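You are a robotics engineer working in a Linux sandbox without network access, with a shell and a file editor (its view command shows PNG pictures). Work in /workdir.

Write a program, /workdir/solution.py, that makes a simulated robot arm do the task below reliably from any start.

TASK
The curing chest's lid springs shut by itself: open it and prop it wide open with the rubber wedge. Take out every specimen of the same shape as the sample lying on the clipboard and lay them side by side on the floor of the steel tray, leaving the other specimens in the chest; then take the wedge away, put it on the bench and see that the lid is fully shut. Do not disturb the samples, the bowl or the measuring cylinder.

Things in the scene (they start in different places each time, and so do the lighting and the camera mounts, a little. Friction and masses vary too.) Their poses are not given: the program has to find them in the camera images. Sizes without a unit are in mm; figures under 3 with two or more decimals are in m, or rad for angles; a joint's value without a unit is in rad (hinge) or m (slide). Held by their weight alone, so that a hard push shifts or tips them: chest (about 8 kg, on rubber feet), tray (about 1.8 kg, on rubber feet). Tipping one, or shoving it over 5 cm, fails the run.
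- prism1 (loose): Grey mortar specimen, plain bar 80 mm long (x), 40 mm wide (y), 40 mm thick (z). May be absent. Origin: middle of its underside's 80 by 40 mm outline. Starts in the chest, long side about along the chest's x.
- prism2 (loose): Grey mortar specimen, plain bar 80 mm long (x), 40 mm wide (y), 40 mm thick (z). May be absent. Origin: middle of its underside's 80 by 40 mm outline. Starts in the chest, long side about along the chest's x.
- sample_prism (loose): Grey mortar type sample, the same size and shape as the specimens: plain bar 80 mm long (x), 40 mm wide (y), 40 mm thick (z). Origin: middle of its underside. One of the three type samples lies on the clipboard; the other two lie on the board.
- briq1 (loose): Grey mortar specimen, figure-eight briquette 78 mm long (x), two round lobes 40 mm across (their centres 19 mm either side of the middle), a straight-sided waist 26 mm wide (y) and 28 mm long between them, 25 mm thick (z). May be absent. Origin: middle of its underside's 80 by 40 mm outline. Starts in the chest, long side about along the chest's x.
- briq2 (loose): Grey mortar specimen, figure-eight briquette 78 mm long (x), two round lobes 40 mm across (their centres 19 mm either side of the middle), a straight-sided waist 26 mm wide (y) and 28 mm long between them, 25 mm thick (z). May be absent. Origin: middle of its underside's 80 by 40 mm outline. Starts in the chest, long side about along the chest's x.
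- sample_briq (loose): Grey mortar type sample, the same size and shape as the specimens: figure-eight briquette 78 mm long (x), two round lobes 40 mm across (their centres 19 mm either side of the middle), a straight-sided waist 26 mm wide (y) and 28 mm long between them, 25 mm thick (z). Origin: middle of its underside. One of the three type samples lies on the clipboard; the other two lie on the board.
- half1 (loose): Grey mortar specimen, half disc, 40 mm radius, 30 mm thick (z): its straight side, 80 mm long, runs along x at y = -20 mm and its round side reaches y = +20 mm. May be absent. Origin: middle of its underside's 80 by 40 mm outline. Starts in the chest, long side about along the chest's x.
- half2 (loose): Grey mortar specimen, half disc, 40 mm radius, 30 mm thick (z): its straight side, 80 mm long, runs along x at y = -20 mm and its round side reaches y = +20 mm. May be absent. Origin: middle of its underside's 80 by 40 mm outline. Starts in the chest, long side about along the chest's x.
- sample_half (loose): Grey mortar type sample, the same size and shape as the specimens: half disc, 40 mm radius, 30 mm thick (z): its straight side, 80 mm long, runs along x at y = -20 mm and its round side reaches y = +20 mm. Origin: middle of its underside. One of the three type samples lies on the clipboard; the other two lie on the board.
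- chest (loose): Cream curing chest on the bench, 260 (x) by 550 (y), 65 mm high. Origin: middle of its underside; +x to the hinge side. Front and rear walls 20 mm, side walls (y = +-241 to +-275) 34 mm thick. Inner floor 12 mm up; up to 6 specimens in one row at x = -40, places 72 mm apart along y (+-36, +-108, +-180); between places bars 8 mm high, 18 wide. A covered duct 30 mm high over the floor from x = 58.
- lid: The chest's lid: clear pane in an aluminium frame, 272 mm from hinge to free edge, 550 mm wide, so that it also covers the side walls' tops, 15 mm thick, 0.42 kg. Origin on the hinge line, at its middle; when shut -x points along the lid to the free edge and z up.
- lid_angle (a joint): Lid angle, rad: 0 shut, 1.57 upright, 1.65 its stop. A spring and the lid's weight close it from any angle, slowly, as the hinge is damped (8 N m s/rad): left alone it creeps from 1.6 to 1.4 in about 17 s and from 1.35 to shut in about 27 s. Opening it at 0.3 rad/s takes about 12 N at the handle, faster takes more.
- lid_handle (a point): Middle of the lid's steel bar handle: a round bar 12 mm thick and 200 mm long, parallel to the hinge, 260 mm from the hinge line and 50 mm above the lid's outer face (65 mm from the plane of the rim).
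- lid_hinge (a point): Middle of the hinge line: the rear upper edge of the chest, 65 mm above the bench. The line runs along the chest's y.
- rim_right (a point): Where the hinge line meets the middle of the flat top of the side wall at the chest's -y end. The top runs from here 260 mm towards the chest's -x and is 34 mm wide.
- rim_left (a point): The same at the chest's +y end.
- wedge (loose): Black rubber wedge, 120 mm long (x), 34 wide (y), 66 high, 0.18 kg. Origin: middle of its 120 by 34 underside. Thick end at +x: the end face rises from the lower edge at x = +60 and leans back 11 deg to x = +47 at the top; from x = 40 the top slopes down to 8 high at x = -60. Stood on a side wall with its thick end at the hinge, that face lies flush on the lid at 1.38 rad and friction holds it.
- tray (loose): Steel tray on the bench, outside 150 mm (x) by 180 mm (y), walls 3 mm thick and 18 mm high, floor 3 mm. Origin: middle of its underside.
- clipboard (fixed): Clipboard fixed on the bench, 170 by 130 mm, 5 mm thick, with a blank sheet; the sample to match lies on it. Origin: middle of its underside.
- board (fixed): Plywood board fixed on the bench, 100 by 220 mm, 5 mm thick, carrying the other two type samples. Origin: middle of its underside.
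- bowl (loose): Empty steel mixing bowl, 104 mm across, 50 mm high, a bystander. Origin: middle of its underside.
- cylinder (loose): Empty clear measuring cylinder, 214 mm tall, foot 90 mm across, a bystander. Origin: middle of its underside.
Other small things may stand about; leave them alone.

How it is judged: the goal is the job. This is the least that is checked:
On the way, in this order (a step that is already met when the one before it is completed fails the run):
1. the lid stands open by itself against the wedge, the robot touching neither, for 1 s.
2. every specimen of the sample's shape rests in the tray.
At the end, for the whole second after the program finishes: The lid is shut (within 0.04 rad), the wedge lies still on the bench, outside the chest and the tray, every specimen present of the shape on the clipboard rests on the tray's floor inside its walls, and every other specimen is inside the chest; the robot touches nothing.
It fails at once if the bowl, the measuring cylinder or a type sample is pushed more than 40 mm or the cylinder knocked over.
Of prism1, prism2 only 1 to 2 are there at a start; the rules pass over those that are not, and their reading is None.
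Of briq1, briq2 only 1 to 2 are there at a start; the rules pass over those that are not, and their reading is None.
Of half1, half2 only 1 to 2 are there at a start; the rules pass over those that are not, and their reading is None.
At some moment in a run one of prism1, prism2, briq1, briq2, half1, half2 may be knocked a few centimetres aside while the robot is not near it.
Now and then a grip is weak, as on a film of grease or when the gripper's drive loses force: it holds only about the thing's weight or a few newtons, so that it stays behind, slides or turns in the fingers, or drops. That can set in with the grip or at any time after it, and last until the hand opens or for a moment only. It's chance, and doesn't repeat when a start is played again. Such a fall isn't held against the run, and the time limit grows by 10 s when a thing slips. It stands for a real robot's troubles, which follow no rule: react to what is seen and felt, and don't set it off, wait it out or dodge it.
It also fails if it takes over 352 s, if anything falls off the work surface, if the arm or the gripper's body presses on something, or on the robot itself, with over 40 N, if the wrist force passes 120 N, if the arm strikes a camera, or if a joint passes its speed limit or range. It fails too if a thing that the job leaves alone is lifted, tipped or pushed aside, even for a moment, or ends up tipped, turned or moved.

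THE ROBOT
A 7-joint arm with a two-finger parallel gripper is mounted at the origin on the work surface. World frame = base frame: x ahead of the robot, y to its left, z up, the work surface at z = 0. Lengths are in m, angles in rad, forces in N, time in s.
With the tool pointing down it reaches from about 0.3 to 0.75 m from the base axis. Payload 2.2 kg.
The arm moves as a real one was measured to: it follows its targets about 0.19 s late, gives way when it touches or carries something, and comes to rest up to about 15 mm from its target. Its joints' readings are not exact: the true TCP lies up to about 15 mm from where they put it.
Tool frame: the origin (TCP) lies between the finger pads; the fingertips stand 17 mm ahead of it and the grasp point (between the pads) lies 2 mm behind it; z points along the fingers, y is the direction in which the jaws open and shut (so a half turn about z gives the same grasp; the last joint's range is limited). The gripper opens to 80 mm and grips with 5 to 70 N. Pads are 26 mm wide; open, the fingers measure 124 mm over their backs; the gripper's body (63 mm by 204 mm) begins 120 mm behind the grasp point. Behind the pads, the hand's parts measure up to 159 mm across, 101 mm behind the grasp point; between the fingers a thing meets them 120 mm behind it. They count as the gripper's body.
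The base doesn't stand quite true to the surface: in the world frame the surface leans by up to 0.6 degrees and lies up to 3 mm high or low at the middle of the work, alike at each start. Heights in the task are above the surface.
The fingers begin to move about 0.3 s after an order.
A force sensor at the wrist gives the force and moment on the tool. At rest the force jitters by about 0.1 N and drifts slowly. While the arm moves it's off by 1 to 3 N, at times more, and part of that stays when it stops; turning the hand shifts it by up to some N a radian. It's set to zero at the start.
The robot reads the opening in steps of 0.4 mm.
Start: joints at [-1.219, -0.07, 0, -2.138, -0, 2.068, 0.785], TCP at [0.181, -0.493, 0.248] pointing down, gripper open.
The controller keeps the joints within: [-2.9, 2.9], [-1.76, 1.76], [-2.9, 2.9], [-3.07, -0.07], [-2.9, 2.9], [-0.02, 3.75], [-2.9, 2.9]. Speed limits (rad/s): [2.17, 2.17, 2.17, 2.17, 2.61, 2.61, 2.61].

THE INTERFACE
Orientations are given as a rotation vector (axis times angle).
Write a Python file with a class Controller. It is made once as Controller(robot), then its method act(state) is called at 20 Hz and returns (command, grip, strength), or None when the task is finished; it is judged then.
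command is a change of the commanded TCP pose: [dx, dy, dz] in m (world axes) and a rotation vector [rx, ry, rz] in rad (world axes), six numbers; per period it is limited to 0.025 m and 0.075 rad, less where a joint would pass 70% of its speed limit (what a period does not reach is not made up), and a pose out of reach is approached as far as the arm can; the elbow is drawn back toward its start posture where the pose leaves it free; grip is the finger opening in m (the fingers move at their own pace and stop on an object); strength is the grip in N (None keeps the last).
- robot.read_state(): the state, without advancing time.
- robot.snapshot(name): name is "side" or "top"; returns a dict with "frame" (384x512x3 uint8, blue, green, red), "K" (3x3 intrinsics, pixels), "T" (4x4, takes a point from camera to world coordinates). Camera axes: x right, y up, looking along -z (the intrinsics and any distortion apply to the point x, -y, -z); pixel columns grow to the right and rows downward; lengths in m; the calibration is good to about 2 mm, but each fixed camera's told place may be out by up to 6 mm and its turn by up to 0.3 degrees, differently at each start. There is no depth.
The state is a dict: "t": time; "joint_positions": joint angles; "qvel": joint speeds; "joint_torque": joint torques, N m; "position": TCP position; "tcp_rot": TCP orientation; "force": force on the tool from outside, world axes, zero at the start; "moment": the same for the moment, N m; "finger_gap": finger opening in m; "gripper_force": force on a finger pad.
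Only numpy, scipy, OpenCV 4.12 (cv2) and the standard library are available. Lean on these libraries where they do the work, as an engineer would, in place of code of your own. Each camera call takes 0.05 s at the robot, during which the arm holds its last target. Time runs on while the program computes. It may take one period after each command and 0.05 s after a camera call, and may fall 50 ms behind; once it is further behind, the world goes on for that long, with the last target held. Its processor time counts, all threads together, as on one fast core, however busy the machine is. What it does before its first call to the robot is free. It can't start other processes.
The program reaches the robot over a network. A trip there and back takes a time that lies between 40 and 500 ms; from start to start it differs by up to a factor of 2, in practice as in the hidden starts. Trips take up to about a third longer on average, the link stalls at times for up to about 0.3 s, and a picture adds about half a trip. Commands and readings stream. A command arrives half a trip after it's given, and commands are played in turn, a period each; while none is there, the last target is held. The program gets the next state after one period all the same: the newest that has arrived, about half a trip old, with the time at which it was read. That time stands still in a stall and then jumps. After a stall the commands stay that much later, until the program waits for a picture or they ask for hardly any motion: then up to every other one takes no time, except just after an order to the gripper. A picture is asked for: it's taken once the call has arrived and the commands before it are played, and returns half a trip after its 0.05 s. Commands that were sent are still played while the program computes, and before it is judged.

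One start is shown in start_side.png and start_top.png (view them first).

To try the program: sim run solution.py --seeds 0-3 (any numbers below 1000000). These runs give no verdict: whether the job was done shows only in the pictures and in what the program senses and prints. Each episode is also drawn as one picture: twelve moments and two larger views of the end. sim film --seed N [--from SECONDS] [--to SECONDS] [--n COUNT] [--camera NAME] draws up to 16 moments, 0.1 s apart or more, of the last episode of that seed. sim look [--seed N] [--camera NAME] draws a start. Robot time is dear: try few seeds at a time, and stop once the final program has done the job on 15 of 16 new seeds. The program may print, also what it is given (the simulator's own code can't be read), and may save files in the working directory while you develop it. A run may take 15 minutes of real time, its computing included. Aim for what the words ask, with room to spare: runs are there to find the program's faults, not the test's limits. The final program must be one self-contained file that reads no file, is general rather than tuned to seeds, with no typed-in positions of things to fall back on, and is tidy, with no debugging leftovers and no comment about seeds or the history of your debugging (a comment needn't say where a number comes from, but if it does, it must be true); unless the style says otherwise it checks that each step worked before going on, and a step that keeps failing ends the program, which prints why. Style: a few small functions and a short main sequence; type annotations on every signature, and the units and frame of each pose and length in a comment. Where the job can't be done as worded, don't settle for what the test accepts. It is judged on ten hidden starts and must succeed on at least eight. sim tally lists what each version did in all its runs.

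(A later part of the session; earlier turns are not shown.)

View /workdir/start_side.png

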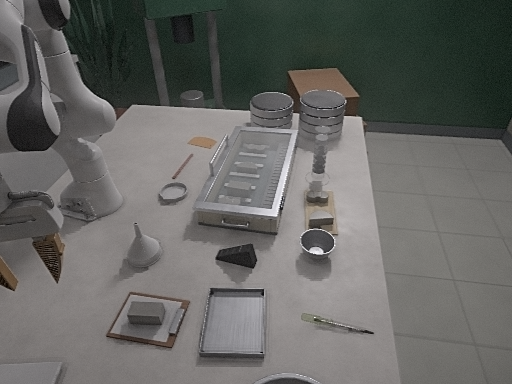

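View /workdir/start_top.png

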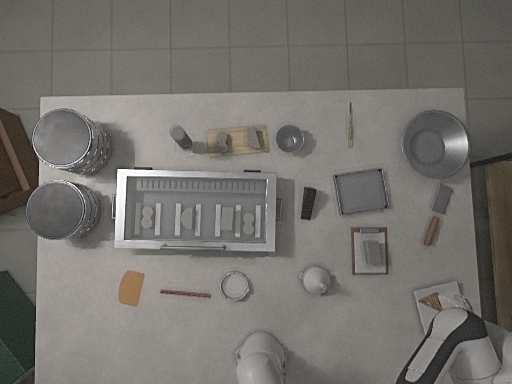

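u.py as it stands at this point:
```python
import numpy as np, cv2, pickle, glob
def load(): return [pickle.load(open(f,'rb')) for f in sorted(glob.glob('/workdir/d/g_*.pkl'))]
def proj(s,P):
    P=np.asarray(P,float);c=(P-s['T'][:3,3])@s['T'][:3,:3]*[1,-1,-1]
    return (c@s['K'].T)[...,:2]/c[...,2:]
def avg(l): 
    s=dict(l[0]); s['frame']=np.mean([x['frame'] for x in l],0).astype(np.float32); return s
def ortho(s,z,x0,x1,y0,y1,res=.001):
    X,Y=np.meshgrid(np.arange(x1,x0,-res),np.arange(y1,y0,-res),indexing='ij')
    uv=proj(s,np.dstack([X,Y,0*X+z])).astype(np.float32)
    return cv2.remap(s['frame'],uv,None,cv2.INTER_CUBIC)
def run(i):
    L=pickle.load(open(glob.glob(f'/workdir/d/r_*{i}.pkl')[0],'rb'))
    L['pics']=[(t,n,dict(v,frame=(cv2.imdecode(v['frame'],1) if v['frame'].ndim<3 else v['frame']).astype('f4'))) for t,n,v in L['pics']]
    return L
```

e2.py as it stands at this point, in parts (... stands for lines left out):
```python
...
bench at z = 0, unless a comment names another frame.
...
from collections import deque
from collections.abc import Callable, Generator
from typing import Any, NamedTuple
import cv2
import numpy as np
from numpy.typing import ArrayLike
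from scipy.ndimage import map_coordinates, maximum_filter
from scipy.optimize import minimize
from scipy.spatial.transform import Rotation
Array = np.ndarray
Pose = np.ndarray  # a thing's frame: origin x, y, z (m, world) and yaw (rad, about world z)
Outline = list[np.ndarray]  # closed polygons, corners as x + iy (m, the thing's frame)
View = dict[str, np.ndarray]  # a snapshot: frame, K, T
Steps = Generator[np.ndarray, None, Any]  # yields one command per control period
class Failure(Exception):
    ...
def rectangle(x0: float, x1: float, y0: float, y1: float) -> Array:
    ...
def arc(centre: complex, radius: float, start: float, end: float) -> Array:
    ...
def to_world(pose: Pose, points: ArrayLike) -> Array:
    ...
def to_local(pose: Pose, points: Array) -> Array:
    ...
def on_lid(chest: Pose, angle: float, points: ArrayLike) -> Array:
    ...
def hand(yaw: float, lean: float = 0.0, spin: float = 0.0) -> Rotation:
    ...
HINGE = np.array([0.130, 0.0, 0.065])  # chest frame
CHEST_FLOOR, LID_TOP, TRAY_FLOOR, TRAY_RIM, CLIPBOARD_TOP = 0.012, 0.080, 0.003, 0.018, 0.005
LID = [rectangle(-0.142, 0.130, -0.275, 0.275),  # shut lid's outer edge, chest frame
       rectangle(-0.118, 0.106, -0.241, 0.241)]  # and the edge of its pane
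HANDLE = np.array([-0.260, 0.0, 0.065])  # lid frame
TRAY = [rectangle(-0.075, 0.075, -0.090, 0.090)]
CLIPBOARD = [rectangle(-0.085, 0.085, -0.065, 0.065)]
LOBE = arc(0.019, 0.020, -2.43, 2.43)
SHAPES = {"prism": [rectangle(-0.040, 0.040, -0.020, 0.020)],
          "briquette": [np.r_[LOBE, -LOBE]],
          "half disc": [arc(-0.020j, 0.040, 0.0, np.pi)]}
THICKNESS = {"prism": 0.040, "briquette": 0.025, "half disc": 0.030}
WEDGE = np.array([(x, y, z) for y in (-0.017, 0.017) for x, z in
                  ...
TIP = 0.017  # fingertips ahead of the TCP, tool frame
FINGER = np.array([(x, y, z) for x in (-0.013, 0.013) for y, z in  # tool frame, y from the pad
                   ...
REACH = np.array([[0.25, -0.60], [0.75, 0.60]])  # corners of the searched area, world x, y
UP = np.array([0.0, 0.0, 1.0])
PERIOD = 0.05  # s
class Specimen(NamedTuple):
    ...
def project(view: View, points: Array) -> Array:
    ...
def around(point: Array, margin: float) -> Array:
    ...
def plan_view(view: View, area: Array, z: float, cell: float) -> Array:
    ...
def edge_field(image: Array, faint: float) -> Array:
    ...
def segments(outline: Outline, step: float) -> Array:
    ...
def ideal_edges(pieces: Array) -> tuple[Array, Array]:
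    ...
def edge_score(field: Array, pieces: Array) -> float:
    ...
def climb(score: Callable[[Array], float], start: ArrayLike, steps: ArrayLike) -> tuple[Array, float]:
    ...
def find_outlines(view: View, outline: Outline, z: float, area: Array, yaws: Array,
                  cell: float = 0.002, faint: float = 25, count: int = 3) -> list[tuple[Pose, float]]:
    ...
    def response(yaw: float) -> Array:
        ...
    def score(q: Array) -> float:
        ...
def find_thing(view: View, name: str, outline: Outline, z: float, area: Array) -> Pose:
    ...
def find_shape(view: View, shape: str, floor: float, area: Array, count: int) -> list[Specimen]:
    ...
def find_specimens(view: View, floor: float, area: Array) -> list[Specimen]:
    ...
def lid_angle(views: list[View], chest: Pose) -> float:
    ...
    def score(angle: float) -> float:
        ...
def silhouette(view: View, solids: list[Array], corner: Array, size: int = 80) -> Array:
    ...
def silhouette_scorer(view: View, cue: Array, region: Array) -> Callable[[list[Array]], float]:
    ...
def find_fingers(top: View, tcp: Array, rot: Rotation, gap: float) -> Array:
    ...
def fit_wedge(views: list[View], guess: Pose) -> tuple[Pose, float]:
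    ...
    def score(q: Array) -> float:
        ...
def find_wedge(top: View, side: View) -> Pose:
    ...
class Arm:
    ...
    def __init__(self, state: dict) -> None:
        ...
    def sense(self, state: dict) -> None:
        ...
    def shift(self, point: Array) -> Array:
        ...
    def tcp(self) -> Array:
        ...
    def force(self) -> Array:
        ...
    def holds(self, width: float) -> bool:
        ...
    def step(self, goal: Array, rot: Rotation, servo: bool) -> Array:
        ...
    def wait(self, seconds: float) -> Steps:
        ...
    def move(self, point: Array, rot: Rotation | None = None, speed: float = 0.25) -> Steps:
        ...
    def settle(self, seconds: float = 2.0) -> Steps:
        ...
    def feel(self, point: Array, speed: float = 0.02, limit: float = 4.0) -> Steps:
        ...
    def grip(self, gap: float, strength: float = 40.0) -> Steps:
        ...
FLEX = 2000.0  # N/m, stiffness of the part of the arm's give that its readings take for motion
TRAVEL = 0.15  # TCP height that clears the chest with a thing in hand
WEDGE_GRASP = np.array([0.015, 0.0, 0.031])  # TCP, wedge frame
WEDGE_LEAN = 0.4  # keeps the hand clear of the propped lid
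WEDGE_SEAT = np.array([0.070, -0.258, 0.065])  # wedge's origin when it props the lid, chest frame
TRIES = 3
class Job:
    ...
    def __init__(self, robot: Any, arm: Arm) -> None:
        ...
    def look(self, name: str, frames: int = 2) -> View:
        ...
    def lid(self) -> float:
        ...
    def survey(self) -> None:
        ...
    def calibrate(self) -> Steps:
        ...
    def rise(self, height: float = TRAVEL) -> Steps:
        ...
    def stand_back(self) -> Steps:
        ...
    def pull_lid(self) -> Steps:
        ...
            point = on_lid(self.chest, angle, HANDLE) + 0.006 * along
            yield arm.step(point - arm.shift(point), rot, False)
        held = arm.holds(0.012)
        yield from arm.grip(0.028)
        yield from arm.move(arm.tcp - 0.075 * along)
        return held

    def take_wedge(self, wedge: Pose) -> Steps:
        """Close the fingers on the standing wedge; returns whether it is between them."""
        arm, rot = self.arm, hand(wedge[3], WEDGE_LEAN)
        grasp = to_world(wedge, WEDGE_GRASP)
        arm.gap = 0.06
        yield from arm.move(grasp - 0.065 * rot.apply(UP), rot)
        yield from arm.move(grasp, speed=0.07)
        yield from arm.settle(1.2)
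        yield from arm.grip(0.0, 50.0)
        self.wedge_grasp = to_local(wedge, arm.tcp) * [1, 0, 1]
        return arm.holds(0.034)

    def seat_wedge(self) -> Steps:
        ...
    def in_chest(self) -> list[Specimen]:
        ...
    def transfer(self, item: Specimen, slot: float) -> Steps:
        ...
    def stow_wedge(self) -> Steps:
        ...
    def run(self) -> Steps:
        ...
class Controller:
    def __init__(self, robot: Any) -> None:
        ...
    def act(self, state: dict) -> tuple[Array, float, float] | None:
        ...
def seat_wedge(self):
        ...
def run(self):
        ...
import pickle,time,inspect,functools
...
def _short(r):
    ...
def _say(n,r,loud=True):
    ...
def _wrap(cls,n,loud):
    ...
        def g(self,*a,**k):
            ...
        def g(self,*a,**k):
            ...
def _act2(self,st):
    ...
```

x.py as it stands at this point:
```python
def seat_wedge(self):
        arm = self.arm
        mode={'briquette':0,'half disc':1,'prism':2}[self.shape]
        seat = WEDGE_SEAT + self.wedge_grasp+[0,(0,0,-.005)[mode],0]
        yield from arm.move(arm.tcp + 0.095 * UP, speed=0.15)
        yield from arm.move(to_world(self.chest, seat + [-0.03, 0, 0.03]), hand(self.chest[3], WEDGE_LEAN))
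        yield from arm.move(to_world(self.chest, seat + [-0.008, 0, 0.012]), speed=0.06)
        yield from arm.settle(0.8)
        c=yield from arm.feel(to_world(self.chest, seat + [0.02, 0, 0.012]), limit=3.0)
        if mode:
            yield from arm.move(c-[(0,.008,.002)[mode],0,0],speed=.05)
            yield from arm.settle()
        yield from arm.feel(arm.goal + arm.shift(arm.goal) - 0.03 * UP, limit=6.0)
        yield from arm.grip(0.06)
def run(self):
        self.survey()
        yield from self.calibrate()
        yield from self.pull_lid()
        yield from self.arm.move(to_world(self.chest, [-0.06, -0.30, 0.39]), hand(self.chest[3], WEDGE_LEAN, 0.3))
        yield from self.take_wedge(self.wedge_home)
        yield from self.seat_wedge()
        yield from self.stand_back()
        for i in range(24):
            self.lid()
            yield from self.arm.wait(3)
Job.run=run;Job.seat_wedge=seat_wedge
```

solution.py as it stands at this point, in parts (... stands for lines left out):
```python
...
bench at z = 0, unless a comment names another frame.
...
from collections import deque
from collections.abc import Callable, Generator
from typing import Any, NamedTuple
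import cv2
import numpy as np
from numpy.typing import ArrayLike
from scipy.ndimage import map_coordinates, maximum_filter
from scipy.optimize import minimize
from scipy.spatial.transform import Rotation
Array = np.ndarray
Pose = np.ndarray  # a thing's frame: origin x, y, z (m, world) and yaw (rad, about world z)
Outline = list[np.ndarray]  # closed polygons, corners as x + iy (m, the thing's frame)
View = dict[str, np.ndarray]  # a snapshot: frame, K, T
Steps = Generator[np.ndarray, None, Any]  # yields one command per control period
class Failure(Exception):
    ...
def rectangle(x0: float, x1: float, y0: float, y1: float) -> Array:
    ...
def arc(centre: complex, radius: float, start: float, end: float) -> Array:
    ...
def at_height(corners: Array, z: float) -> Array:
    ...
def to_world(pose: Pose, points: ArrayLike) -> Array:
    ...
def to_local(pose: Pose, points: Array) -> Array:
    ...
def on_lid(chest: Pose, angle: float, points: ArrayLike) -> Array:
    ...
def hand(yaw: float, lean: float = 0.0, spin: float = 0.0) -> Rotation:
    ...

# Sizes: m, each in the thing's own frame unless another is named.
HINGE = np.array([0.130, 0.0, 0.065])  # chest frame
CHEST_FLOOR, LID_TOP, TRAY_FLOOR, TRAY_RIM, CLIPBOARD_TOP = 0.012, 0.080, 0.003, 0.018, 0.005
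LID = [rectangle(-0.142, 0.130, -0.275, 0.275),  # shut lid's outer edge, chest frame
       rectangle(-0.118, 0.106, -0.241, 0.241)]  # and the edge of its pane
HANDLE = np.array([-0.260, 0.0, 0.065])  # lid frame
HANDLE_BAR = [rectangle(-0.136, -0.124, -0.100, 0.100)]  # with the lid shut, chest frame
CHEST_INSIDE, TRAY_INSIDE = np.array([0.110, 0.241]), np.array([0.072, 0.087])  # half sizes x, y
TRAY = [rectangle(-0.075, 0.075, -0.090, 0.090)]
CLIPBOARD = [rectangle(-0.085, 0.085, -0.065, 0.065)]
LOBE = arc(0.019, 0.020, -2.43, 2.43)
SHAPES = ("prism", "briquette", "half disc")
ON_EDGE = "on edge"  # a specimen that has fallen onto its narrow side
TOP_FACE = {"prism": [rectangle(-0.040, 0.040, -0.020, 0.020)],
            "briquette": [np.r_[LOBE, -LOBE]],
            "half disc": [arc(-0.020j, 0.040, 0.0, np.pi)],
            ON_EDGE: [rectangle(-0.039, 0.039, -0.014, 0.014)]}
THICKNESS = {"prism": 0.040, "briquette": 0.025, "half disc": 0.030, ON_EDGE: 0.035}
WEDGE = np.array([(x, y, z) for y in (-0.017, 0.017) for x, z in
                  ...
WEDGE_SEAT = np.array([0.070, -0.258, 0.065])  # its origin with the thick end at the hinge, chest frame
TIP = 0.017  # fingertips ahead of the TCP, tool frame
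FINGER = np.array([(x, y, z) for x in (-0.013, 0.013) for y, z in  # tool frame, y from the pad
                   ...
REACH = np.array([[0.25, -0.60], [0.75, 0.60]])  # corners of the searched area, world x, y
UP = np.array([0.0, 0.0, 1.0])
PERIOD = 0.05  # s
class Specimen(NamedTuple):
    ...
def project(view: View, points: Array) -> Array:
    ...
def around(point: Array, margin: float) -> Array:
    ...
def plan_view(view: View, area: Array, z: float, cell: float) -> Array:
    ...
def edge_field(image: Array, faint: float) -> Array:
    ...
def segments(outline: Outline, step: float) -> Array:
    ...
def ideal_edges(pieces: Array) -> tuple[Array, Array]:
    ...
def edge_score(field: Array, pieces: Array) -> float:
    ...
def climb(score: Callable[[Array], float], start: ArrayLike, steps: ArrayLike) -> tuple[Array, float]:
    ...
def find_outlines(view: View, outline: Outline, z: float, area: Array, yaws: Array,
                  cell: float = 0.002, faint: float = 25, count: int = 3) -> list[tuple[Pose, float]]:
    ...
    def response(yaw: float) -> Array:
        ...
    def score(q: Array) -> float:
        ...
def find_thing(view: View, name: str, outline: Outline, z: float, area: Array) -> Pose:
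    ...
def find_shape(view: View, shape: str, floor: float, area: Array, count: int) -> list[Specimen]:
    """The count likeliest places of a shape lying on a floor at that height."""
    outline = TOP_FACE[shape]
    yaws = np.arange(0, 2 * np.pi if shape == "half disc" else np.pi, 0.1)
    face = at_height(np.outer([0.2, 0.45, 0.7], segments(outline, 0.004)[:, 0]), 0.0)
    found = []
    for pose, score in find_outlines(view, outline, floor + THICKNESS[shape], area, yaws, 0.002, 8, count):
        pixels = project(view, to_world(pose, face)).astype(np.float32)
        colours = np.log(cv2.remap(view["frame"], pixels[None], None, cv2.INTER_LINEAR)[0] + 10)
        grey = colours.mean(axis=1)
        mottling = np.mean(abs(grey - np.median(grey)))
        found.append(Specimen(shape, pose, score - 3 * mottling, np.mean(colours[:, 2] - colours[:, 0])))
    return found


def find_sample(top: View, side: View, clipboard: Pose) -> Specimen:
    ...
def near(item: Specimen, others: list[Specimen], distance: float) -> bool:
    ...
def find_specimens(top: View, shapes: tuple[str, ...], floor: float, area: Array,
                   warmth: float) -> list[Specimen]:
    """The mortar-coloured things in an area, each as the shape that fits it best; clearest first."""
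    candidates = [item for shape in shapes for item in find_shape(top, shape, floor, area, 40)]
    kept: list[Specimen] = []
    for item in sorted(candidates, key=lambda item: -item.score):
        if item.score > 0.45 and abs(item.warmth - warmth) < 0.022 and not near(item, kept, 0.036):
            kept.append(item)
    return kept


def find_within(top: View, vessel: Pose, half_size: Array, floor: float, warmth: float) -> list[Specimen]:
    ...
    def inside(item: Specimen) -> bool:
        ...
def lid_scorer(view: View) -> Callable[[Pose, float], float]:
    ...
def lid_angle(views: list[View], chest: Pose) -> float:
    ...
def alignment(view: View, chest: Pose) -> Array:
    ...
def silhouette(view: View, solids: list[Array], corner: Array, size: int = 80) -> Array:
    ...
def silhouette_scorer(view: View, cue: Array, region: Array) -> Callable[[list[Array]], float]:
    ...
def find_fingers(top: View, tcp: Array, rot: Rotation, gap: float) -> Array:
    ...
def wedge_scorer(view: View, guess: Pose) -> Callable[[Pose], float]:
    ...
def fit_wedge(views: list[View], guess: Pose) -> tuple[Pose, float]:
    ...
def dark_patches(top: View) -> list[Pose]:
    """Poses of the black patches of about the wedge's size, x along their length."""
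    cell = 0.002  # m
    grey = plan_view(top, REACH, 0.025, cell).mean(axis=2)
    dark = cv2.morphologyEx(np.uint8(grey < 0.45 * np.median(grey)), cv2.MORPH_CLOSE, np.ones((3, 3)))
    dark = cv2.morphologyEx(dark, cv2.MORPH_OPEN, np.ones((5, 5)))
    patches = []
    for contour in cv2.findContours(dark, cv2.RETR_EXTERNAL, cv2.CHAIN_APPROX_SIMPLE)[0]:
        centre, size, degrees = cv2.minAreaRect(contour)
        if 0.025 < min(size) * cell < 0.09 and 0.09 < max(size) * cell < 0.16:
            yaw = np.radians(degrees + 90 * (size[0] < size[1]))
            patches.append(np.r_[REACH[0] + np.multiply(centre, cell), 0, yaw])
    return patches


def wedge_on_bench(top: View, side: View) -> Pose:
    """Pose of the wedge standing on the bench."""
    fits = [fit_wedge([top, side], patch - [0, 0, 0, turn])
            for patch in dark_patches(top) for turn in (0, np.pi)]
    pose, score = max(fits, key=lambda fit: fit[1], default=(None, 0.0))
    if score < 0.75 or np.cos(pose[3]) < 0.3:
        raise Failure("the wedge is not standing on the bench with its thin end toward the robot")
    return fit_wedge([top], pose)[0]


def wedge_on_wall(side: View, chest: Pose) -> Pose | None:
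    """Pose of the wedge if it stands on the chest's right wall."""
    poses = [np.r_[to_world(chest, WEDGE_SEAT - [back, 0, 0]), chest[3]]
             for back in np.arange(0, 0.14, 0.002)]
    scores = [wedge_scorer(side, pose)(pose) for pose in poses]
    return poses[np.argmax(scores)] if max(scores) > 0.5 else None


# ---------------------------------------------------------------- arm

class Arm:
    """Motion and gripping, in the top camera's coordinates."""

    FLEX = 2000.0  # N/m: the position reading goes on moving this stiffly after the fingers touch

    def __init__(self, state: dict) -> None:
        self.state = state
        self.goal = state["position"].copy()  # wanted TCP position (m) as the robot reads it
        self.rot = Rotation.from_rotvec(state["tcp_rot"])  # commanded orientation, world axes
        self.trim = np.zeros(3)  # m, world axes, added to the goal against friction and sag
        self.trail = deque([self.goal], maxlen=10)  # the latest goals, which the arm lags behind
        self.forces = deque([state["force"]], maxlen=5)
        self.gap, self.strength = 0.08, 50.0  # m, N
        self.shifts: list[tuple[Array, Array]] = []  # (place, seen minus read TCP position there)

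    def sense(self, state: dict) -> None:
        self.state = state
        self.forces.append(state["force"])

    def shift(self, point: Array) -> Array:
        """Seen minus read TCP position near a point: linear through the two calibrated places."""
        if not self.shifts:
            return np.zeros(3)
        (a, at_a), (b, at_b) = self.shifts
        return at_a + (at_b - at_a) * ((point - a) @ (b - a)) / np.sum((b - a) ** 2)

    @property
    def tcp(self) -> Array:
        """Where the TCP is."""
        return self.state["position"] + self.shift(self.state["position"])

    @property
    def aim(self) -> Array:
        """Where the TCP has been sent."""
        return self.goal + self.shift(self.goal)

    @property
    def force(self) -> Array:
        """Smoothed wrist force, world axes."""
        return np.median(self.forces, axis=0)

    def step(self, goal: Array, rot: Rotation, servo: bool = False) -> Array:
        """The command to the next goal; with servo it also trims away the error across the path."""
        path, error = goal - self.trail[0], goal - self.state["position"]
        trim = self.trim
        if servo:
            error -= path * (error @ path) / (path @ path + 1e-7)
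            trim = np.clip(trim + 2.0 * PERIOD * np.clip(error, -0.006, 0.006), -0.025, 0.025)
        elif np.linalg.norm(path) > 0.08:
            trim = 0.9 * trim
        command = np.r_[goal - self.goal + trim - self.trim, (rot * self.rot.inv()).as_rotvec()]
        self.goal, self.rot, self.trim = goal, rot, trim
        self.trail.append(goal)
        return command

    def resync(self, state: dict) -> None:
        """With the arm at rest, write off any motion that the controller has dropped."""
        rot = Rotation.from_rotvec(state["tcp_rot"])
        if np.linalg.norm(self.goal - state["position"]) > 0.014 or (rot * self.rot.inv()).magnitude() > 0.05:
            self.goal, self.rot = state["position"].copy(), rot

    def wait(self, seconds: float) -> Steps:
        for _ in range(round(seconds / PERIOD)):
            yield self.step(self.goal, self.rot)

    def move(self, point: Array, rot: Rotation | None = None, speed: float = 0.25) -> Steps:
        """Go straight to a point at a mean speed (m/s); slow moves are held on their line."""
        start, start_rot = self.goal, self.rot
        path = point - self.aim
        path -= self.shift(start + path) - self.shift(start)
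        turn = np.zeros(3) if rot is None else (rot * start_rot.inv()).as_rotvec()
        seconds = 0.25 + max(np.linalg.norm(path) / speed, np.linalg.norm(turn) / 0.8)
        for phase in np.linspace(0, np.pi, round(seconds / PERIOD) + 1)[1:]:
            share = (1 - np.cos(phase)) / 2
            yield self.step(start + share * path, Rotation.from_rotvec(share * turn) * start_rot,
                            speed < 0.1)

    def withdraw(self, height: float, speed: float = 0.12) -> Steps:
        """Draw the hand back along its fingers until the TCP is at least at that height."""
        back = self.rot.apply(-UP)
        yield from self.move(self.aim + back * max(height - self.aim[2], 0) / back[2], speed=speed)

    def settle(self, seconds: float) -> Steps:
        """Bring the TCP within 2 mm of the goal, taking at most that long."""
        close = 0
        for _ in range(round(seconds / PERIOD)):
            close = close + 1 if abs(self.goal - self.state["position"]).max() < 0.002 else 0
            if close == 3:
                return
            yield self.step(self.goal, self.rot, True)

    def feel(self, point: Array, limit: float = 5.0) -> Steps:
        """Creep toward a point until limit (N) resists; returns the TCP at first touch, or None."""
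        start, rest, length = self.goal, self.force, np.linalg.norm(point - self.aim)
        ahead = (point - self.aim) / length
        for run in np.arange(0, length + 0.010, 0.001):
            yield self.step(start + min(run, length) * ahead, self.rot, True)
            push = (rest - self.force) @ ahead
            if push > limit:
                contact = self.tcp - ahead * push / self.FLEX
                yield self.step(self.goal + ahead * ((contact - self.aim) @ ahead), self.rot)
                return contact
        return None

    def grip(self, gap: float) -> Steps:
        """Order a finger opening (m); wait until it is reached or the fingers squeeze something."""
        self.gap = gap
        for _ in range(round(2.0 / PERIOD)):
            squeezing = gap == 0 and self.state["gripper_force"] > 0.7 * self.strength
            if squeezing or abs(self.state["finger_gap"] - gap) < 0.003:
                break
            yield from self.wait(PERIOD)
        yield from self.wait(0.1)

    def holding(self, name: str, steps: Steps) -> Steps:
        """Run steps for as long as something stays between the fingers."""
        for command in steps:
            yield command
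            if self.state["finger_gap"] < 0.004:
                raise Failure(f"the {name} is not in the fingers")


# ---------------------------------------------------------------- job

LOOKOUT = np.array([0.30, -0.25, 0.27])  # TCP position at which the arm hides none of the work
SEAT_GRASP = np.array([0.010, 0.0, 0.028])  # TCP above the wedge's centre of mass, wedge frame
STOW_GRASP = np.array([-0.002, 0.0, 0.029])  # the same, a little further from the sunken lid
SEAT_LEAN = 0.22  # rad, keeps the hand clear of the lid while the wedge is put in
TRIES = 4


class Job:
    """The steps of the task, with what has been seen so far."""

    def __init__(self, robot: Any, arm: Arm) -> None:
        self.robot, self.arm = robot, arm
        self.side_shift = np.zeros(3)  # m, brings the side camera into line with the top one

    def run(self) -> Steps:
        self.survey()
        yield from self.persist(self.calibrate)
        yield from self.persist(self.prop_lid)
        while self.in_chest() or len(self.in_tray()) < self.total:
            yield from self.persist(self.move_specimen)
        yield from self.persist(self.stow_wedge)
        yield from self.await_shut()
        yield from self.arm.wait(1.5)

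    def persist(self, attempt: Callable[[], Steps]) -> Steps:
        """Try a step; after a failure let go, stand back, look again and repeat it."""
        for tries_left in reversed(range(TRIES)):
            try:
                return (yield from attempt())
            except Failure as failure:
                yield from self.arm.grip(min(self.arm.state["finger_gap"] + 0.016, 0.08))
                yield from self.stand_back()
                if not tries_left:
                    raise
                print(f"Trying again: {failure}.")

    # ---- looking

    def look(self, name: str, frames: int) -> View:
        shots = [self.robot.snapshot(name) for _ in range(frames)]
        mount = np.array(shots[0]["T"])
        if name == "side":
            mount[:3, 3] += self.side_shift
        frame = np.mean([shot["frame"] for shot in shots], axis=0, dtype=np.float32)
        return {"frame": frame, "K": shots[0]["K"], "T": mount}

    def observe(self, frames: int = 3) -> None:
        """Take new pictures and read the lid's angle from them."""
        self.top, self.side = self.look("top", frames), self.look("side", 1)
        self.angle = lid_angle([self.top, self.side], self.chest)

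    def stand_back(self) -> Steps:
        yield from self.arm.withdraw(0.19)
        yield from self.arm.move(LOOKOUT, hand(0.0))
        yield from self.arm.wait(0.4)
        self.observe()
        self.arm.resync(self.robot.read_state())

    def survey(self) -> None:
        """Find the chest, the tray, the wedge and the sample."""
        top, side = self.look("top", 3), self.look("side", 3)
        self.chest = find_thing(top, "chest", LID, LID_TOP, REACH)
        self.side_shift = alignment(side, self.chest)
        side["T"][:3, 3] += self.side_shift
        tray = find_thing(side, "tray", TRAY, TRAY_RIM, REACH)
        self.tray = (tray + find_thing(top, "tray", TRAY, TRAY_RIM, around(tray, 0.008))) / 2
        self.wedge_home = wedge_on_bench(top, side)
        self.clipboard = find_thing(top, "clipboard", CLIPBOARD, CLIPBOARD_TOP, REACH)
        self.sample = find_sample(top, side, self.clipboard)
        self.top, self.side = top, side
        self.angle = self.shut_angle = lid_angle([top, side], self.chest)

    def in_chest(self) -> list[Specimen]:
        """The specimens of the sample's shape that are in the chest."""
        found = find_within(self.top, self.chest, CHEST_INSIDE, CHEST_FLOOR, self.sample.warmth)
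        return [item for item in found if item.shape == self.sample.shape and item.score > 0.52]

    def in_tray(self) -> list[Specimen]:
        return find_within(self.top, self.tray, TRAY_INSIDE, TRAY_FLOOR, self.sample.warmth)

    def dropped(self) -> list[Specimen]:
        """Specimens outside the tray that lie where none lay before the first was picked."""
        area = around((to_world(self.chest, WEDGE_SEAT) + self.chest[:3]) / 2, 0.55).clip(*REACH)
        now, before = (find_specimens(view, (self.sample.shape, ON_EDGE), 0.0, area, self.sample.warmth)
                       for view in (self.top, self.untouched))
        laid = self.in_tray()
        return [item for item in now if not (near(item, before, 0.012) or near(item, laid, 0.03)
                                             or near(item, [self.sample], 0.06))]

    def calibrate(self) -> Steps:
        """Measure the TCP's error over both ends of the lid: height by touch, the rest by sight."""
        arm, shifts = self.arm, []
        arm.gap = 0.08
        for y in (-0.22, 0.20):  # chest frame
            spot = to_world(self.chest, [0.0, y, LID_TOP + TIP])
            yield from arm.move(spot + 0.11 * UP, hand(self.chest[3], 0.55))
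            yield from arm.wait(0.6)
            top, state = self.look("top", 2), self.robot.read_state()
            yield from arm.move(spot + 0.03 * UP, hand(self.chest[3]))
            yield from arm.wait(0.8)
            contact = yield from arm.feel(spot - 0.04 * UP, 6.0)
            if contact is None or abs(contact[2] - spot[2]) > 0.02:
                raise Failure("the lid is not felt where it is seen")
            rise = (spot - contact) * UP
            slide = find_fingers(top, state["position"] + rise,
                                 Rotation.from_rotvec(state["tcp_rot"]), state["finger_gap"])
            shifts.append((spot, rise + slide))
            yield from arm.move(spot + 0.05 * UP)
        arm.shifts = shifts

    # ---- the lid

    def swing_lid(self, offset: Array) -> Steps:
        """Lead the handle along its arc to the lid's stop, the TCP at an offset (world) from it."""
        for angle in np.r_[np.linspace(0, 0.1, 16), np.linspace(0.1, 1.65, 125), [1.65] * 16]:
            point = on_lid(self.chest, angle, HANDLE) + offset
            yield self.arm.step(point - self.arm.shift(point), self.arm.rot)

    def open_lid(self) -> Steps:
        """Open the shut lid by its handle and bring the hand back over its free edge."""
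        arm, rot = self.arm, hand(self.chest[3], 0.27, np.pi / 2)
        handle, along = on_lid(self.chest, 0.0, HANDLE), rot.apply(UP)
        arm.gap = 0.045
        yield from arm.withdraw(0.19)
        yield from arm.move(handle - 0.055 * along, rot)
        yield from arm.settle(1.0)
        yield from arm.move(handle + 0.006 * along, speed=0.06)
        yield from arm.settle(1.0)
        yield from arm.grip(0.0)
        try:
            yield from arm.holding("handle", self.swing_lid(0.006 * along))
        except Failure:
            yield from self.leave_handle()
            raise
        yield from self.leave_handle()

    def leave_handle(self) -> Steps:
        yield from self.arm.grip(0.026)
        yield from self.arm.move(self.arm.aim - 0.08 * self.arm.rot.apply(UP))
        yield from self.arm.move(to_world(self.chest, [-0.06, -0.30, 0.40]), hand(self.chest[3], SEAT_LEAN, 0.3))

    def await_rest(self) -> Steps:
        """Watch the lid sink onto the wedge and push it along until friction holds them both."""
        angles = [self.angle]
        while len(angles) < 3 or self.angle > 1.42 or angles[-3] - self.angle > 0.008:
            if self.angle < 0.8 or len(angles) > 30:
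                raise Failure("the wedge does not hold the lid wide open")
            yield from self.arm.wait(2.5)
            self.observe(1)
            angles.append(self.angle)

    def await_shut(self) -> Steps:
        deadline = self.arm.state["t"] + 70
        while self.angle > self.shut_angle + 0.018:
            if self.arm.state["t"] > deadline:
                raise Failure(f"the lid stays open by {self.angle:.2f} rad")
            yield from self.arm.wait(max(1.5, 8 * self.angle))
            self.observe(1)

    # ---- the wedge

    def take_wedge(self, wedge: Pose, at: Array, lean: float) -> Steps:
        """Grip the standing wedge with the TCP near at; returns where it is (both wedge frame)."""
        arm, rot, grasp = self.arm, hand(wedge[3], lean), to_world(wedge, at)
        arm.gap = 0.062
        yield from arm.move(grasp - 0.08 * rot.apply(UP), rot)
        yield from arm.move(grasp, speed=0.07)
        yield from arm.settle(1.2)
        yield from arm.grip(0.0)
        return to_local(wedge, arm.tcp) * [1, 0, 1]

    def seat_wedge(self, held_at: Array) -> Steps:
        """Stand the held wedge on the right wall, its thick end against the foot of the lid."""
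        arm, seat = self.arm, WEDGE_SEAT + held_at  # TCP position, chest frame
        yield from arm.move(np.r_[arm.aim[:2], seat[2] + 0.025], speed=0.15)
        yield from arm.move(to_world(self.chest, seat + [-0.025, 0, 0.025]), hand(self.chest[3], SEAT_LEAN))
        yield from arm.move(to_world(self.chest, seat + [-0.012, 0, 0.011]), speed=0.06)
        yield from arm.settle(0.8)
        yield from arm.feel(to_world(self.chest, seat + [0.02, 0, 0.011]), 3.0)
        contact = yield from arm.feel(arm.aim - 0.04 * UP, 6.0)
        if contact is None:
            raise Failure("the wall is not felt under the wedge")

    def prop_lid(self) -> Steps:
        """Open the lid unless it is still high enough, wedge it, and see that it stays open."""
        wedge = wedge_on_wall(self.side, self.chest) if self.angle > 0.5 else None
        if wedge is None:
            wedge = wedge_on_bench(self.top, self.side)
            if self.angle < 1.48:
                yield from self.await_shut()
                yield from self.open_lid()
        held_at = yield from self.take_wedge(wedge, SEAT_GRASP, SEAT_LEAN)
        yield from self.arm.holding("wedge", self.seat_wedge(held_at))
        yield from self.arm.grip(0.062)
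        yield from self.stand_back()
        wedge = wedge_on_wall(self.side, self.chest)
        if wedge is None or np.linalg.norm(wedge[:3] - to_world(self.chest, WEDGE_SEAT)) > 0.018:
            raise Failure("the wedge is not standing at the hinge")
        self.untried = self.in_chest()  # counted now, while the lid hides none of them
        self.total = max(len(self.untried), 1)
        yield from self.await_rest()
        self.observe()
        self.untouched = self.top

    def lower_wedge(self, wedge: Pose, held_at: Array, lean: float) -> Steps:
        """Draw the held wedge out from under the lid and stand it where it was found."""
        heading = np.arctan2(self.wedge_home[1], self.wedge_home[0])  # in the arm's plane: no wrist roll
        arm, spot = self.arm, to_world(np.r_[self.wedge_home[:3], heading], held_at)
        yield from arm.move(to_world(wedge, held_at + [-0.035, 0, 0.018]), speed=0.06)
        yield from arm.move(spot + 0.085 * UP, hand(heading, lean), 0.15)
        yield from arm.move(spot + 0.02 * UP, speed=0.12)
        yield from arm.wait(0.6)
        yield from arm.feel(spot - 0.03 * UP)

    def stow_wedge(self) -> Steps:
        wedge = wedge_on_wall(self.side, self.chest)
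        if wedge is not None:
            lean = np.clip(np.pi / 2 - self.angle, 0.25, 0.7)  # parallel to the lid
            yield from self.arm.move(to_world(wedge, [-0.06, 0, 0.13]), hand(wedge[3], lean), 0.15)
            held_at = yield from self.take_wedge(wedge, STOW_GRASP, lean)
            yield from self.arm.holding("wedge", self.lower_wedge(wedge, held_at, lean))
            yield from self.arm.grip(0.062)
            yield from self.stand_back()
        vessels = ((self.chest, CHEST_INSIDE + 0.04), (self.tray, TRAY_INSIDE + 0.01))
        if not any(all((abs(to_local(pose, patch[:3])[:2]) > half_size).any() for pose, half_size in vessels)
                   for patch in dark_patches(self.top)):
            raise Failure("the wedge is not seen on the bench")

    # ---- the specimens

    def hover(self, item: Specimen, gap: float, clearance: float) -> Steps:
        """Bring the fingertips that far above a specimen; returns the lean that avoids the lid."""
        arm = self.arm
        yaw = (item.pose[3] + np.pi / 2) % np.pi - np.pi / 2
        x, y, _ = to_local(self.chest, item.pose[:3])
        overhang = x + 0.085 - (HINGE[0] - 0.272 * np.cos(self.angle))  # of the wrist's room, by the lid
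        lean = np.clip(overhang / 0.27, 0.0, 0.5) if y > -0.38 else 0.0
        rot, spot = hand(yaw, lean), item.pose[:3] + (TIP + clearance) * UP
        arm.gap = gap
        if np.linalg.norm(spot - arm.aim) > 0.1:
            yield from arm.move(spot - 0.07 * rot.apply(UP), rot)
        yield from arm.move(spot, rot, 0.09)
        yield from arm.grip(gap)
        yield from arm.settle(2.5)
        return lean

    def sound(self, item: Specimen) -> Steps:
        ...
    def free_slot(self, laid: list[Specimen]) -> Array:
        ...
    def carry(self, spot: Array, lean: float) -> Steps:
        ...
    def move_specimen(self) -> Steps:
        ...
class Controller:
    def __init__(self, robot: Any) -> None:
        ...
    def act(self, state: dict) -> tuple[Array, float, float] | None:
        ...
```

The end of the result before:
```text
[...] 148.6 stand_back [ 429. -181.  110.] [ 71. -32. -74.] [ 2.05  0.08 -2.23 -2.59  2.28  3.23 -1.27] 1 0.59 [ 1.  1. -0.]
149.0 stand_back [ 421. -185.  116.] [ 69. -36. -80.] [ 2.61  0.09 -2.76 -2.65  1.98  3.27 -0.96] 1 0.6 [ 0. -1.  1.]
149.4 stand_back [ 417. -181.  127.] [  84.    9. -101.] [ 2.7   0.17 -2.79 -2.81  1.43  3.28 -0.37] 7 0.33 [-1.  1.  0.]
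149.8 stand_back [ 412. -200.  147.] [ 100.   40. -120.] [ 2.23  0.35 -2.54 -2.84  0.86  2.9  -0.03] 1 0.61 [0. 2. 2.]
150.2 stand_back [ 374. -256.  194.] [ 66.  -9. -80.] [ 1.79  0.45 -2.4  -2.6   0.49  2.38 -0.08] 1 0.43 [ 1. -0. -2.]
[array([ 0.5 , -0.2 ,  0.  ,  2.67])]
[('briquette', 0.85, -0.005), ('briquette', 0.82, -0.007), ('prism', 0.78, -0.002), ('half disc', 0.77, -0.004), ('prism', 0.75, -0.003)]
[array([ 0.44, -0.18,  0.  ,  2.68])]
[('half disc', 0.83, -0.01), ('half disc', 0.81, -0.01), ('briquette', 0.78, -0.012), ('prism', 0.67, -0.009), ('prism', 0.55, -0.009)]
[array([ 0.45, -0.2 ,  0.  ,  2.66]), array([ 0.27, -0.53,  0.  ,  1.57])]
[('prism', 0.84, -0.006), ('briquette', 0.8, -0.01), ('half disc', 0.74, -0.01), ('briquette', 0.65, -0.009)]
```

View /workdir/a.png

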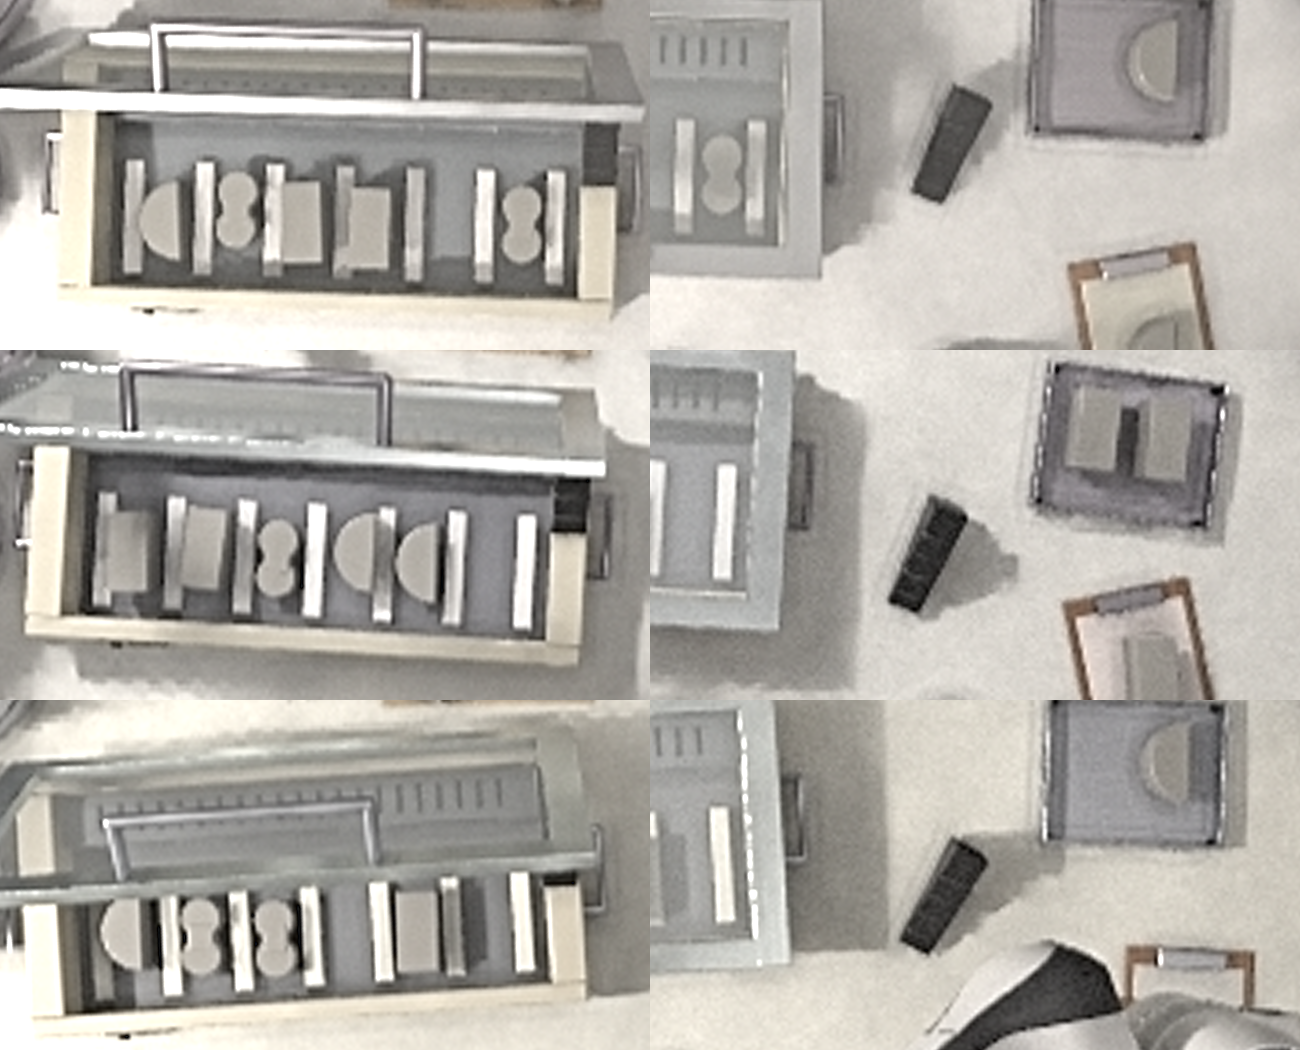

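```bash
cd /workdir; cat > ed.py <<'E'
s=open('solution.py').read()
def rep(a,b):
    global s
    assert s.count(a)==1,(a,s.count(a)); s=s.replace(a,b)
def cut(a,b,new):
    global s
    i=s.index(a);j=s.index(b,i);s=s[:i]+new+s[j:]
def save(): open('solution.py','w').write(s);open('dev.py','w').write(s+open('tail.py').read())
E
python3 - <<'E'
from ed import *
cut('''    dark = cv2.morphologyEx(np.uint8''','''def wedge_on_bench''','''    grey = cv2.morphologyEx(cv2.morphologyEx(grey, cv2.MORPH_OPEN, np.ones((3, 3))),
                            cv2.MORPH_CLOSE, np.ones((5, 5)))
    patches = []
    for darkness in (0.35, 0.45, 0.55, 0.65):  # share of the bench's brightness: glare greys the rubber
        dark = np.uint8(grey < darkness * np.median(grey))
        for contour in cv2.findContours(dark, cv2.RETR_EXTERNAL, cv2.CHAIN_APPROX_SIMPLE)[0]:
            centre, size, degrees = cv2.minAreaRect(contour)
            if 0.025 < min(size) * cell < 0.09 and 0.09 < max(size) * cell < 0.16:
                yaw = np.radians(degrees + 90 * (size[0] < size[1]))
                patches.append(np.r_[REACH[0] + np.multiply(centre, cell), 0, yaw])
    return patches


''')
cut('SEAT_GRASP = ','TRIES','''WEDGE_GRASP = np.array([0.010, 0.0, 0.028])  # TCP above the wedge's centre of mass, wedge frame
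WEDGE_LEAN = 0.22  # rad: clears the raised lid, yet keeps the wrist from straightening out
''')
cut('    def swing_lid','    def open_lid','''    def swing_lid(self, point: Array, offset: Array, start: float, end: float) -> Steps:
        """Follow a point (lid frame) from one lid angle to another, the TCP at an offset (world)."""
        angles = np.r_[np.linspace(start, start + 0.1, 16), np.arange(start + 0.1, end, 0.25 * PERIOD)]
        for angle in np.r_[angles, [end] * 16]:
            target = on_lid(self.chest, angle, point) + offset
            yield self.arm.step(target - self.arm.shift(target), self.arm.rot)

    def push_lid(self, angle: float) -> Steps:
        """Push the well opened lid up to an angle, with the fingers' sides on its free edge."""
        rot, start = hand(self.chest[3], 0.3), self.angle - 0.22
        offset = rot.apply([-0.013, 0.0, 0.020])
        yield from self.arm.move(on_lid(self.chest, start, LID_EDGE) + offset, rot)
        yield from self.swing_lid(LID_EDGE, offset, start, angle)
        yield from self.arm.move(to_world(self.chest, [0.0, -0.24, 0.27]), hand(self.chest[3], WEDGE_LEAN))

''')
rep('self.swing_lid(0.006 * along)','self.swing_lid(HANDLE, 0.006 * along, 0.0, 1.65)')
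rep('''HANDLE_BAR = [''','''LID_EDGE = np.array([-0.272, -0.120, 0.0])  # a point on its free edge, lid frame
HANDLE_BAR = [''')
rep('def take_wedge(self, wedge: Pose, at: Array, lean: float)','def take_wedge(self, wedge: Pose)')
rep('''"""Grip the standing wedge with the TCP near at; returns where it is (both wedge frame)."""''','''"""Close the fingers on the standing wedge; returns the TCP's position in the wedge's frame."""''')
rep('hand(wedge[3], lean), to_world(wedge, at)','hand(wedge[3], WEDGE_LEAN), to_world(wedge, WEDGE_GRASP)')
cut('    def prop_lid','        yield from self.arm.holding("wedge", self.seat','''    def prop_lid(self) -> Steps:
        """Open the lid from wherever it stands, wedge it, and see that it stays open."""
        wedge = wedge_on_wall(self.side, self.chest) if self.angle > 0.5 else None
        if wedge is None:
            wedge = wedge_on_bench(self.top, self.side)
        if self.angle > 1.1:
            yield from self.push_lid(1.64)
        else:
            yield from self.await_shut()
            yield from self.open_lid()
        held_at = yield from self.take_wedge(wedge)
''')
cut('    def lower_wedge','    # ---- the specimens','''    def lower_wedge(self, wedge: Pose, held_at: Array) -> Steps:
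        """Lift the held wedge off the wall and stand it where it was found."""
        arm, spot = self.arm, to_world(self.wedge_home, held_at)
        yield from arm.move(to_world(wedge, held_at + [-0.02, 0, 0.022]), speed=0.06)
        yield from arm.move(spot + 0.087 * UP, hand(self.wedge_home[3], WEDGE_LEAN), 0.18)
        yield from arm.move(spot + 0.02 * UP, speed=0.09)
        yield from arm.wait(0.6)
        yield from arm.feel(spot - 0.03 * UP)

    def wedge_is_away(self) -> bool:
        """Whether the wedge is seen about where it was found, clear of the chest and the tray."""
        vessels = ((self.chest, CHEST_INSIDE + 0.04), (self.tray, TRAY_INSIDE + 0.01))
        return any(np.linalg.norm((patch - self.wedge_home)[:2]) < 0.2 and
                   all((abs(to_local(pose, patch[:3])[:2]) > half_size).any() for pose, half_size in vessels)
                   for patch in dark_patches(self.top))

    def stow_wedge(self) -> Steps:
        """Raise the lid off the wedge, and put the wedge on the bench while the lid sinks."""
        wedge = wedge_on_wall(self.side, self.chest)
        if wedge is not None:
            yield from self.push_lid(1.48)
            held_at = yield from self.take_wedge(wedge)
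            yield from self.arm.holding("wedge", self.lower_wedge(wedge, held_at))
            yield from self.arm.grip(0.062)
            yield from self.stand_back()
        if not self.wedge_is_away():
            raise Failure("the wedge is not seen on the bench")

''')
import ed; ed.s=ed.s.replace('SEAT_LEAN','WEDGE_LEAN')
rep('x + 0.085 -','x + 0.078 -');rep('0.27, 0.0, 0.5)','0.27, 0.0, 0.3)')
rep('while self.in_chest() or len(self.in_tray()) < self.total:','while len(self.in_tray()) < self.total or self.in_chest():')
rep('score - 3 * mottling','score - 2 * mottling')
save()
E
cat > t16.py <<'E'
from u import *
exec(open('solution.py').read().replace('item.score > 0.45','item.score > 0.25'))
np.set_printoptions(precision=2,suppress=True,linewidth=200)
for i in ('1155','51c7','6b7f','75fa','23cf','42fa'):
    L=run(i);J=L['job'];tops=[(t,v) for t,n,v in L['pics'] if n=='top'];ts=[float(e.split()[0]) for e in L['ev'] if 'in_chest' in e]
    print(i,'q6',{k:round(float(max(s['joint_positions'][5] for s,g,t in L['log'] if k in t)),2) for k in('calib','prop','move_sp')})
    j=Job(None,None);j.__dict__.update(J);j.sample=find_sample(L['pics'][0][2],L['pics'][1][2],J['clipboard'])
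    for k,t0 in enumerate(ts):
        v=[v for t,v in tops if abs(t-t0)<.1][-1]
        j.top=v
        if k==1:j.untouched=v
        print('  ',[' '.join(f'{s.shape[0]}{s.score*100:.0f}w{(s.warmth-L["warmth"])*1e3:.0f}' for s in find_within(v,*a,L['warmth'])) for a in ((J['chest'],CHEST_INSIDE,.012),(J['tray'],TRAY_INSIDE,.003))],j.wedge_is_away(),[(s.shape,s.pose[:2],round(float(s.score),2)) for s in j.dropped()[:2]] if k>1 else '')
    o=[]
    for t,v in tops:
        if t>ts[-1]+1: j.top=v;o.append(j.wedge_is_away())
    print(o)
E
python3 t16.py
```

```text
1155 q6 {'calib': 3.18, 'prop': 3.02, 'move_sp': 2.8}
   ['p81w-4 p80w-1 h68w-3 b62w-5', ''] False 
   ['p79w-1 p72w-4 h69w-1 b59w-5', ''] False 
   ['p78w-1 p72w-4 h68w-3', 'b65w-4'] False []
[True, True, True, True]
51c7 q6 {'calib': 3.19, 'prop': 3.06, 'move_sp': 2.6}
   ['h81w-4 p76w-3 b75w-8 p72w-4', ''] False 
   ['h80w-4 b76w-9 p74w-3 p72w-4 h47w-20', ''] False 
   ['b76w-8 p73w-4 p66w-4 p48w-16', 'h68w-6'] False [('half disc', array([0.58, 0.54]), 0.43)]
[True, True, True, True]
6b7f q6 {'calib': 2.97, 'prop': 2.82, 'move_sp': 2.39}
   ['b86w-3 b84w-7 h79w-3 p79w-2 p76w-4', ''] False 
   ['b86w-5 b83w-7 p80w-2 h79w-4 p76w-3', ''] False 
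   ['b87w-4 b83w-8 p79w-3 p75w-3', 'h66w-5'] False [('on edge', array([0.42, 0.26]), 0.41), ('half disc', array([0.62, 0.1 ]), 0.4)]
[True, True, True, True, True]
75fa q6 {'calib': 2.97, 'prop': 2.95, 'move_sp': 2.45}
   ['h85w-11 h82w-10 b78w-11 p71w-8 p70w-9', ''] False 
   ['h85w-10 h82w-10 b81w-12 p70w-9 p59w-9', ''] False 
   ['h85w-9 h83w-11 b81w-12 p61w-8', 'p56w-7'] False []
   ['h85w-10 h82w-12 b81w-12', 'p67w-8 p59w-8'] False []
[True, True, True, True]
23cf q6 {'calib': 2.97, 'prop': 2.92, 'move_sp': 2.71}
   ['p85w-6 b80w-11 h79w-9 b61w-10', ''] False 
   ['p85w-6 b83w-10 h76w-10 b68w-9', ''] False 
   ['p85w-6 b83w-11 b68w-9', 'h64w-8'] False []
[True, True, True]
42fa q6 {'calib': 2.97, 'prop': 2.86, 'move_sp': 2.59}
   ['h83w-5 b83w-7 h79w-6 p77w-5 b77w-13 p73w-6', ''] False 
   ['h83w-7 b83w-7 h79w-6 b78w-11 p78w-5 p73w-6', ''] False 
   ['b83w-7 h78w-6 p78w-5 b77w-12 p73w-6', 'h77w-3'] False [('half disc', array([0.76, 0.01]), 0.49)]
   ['b83w-7 b78w-12 p77w-5 p75w-6', 'h81w-4 h74w-4'] False [('half disc', array([0.76, 0.01]), 0.49), ('on edge', array([ 0.4 , -0.43]), 0.39)]
[True, True, True, True]
```

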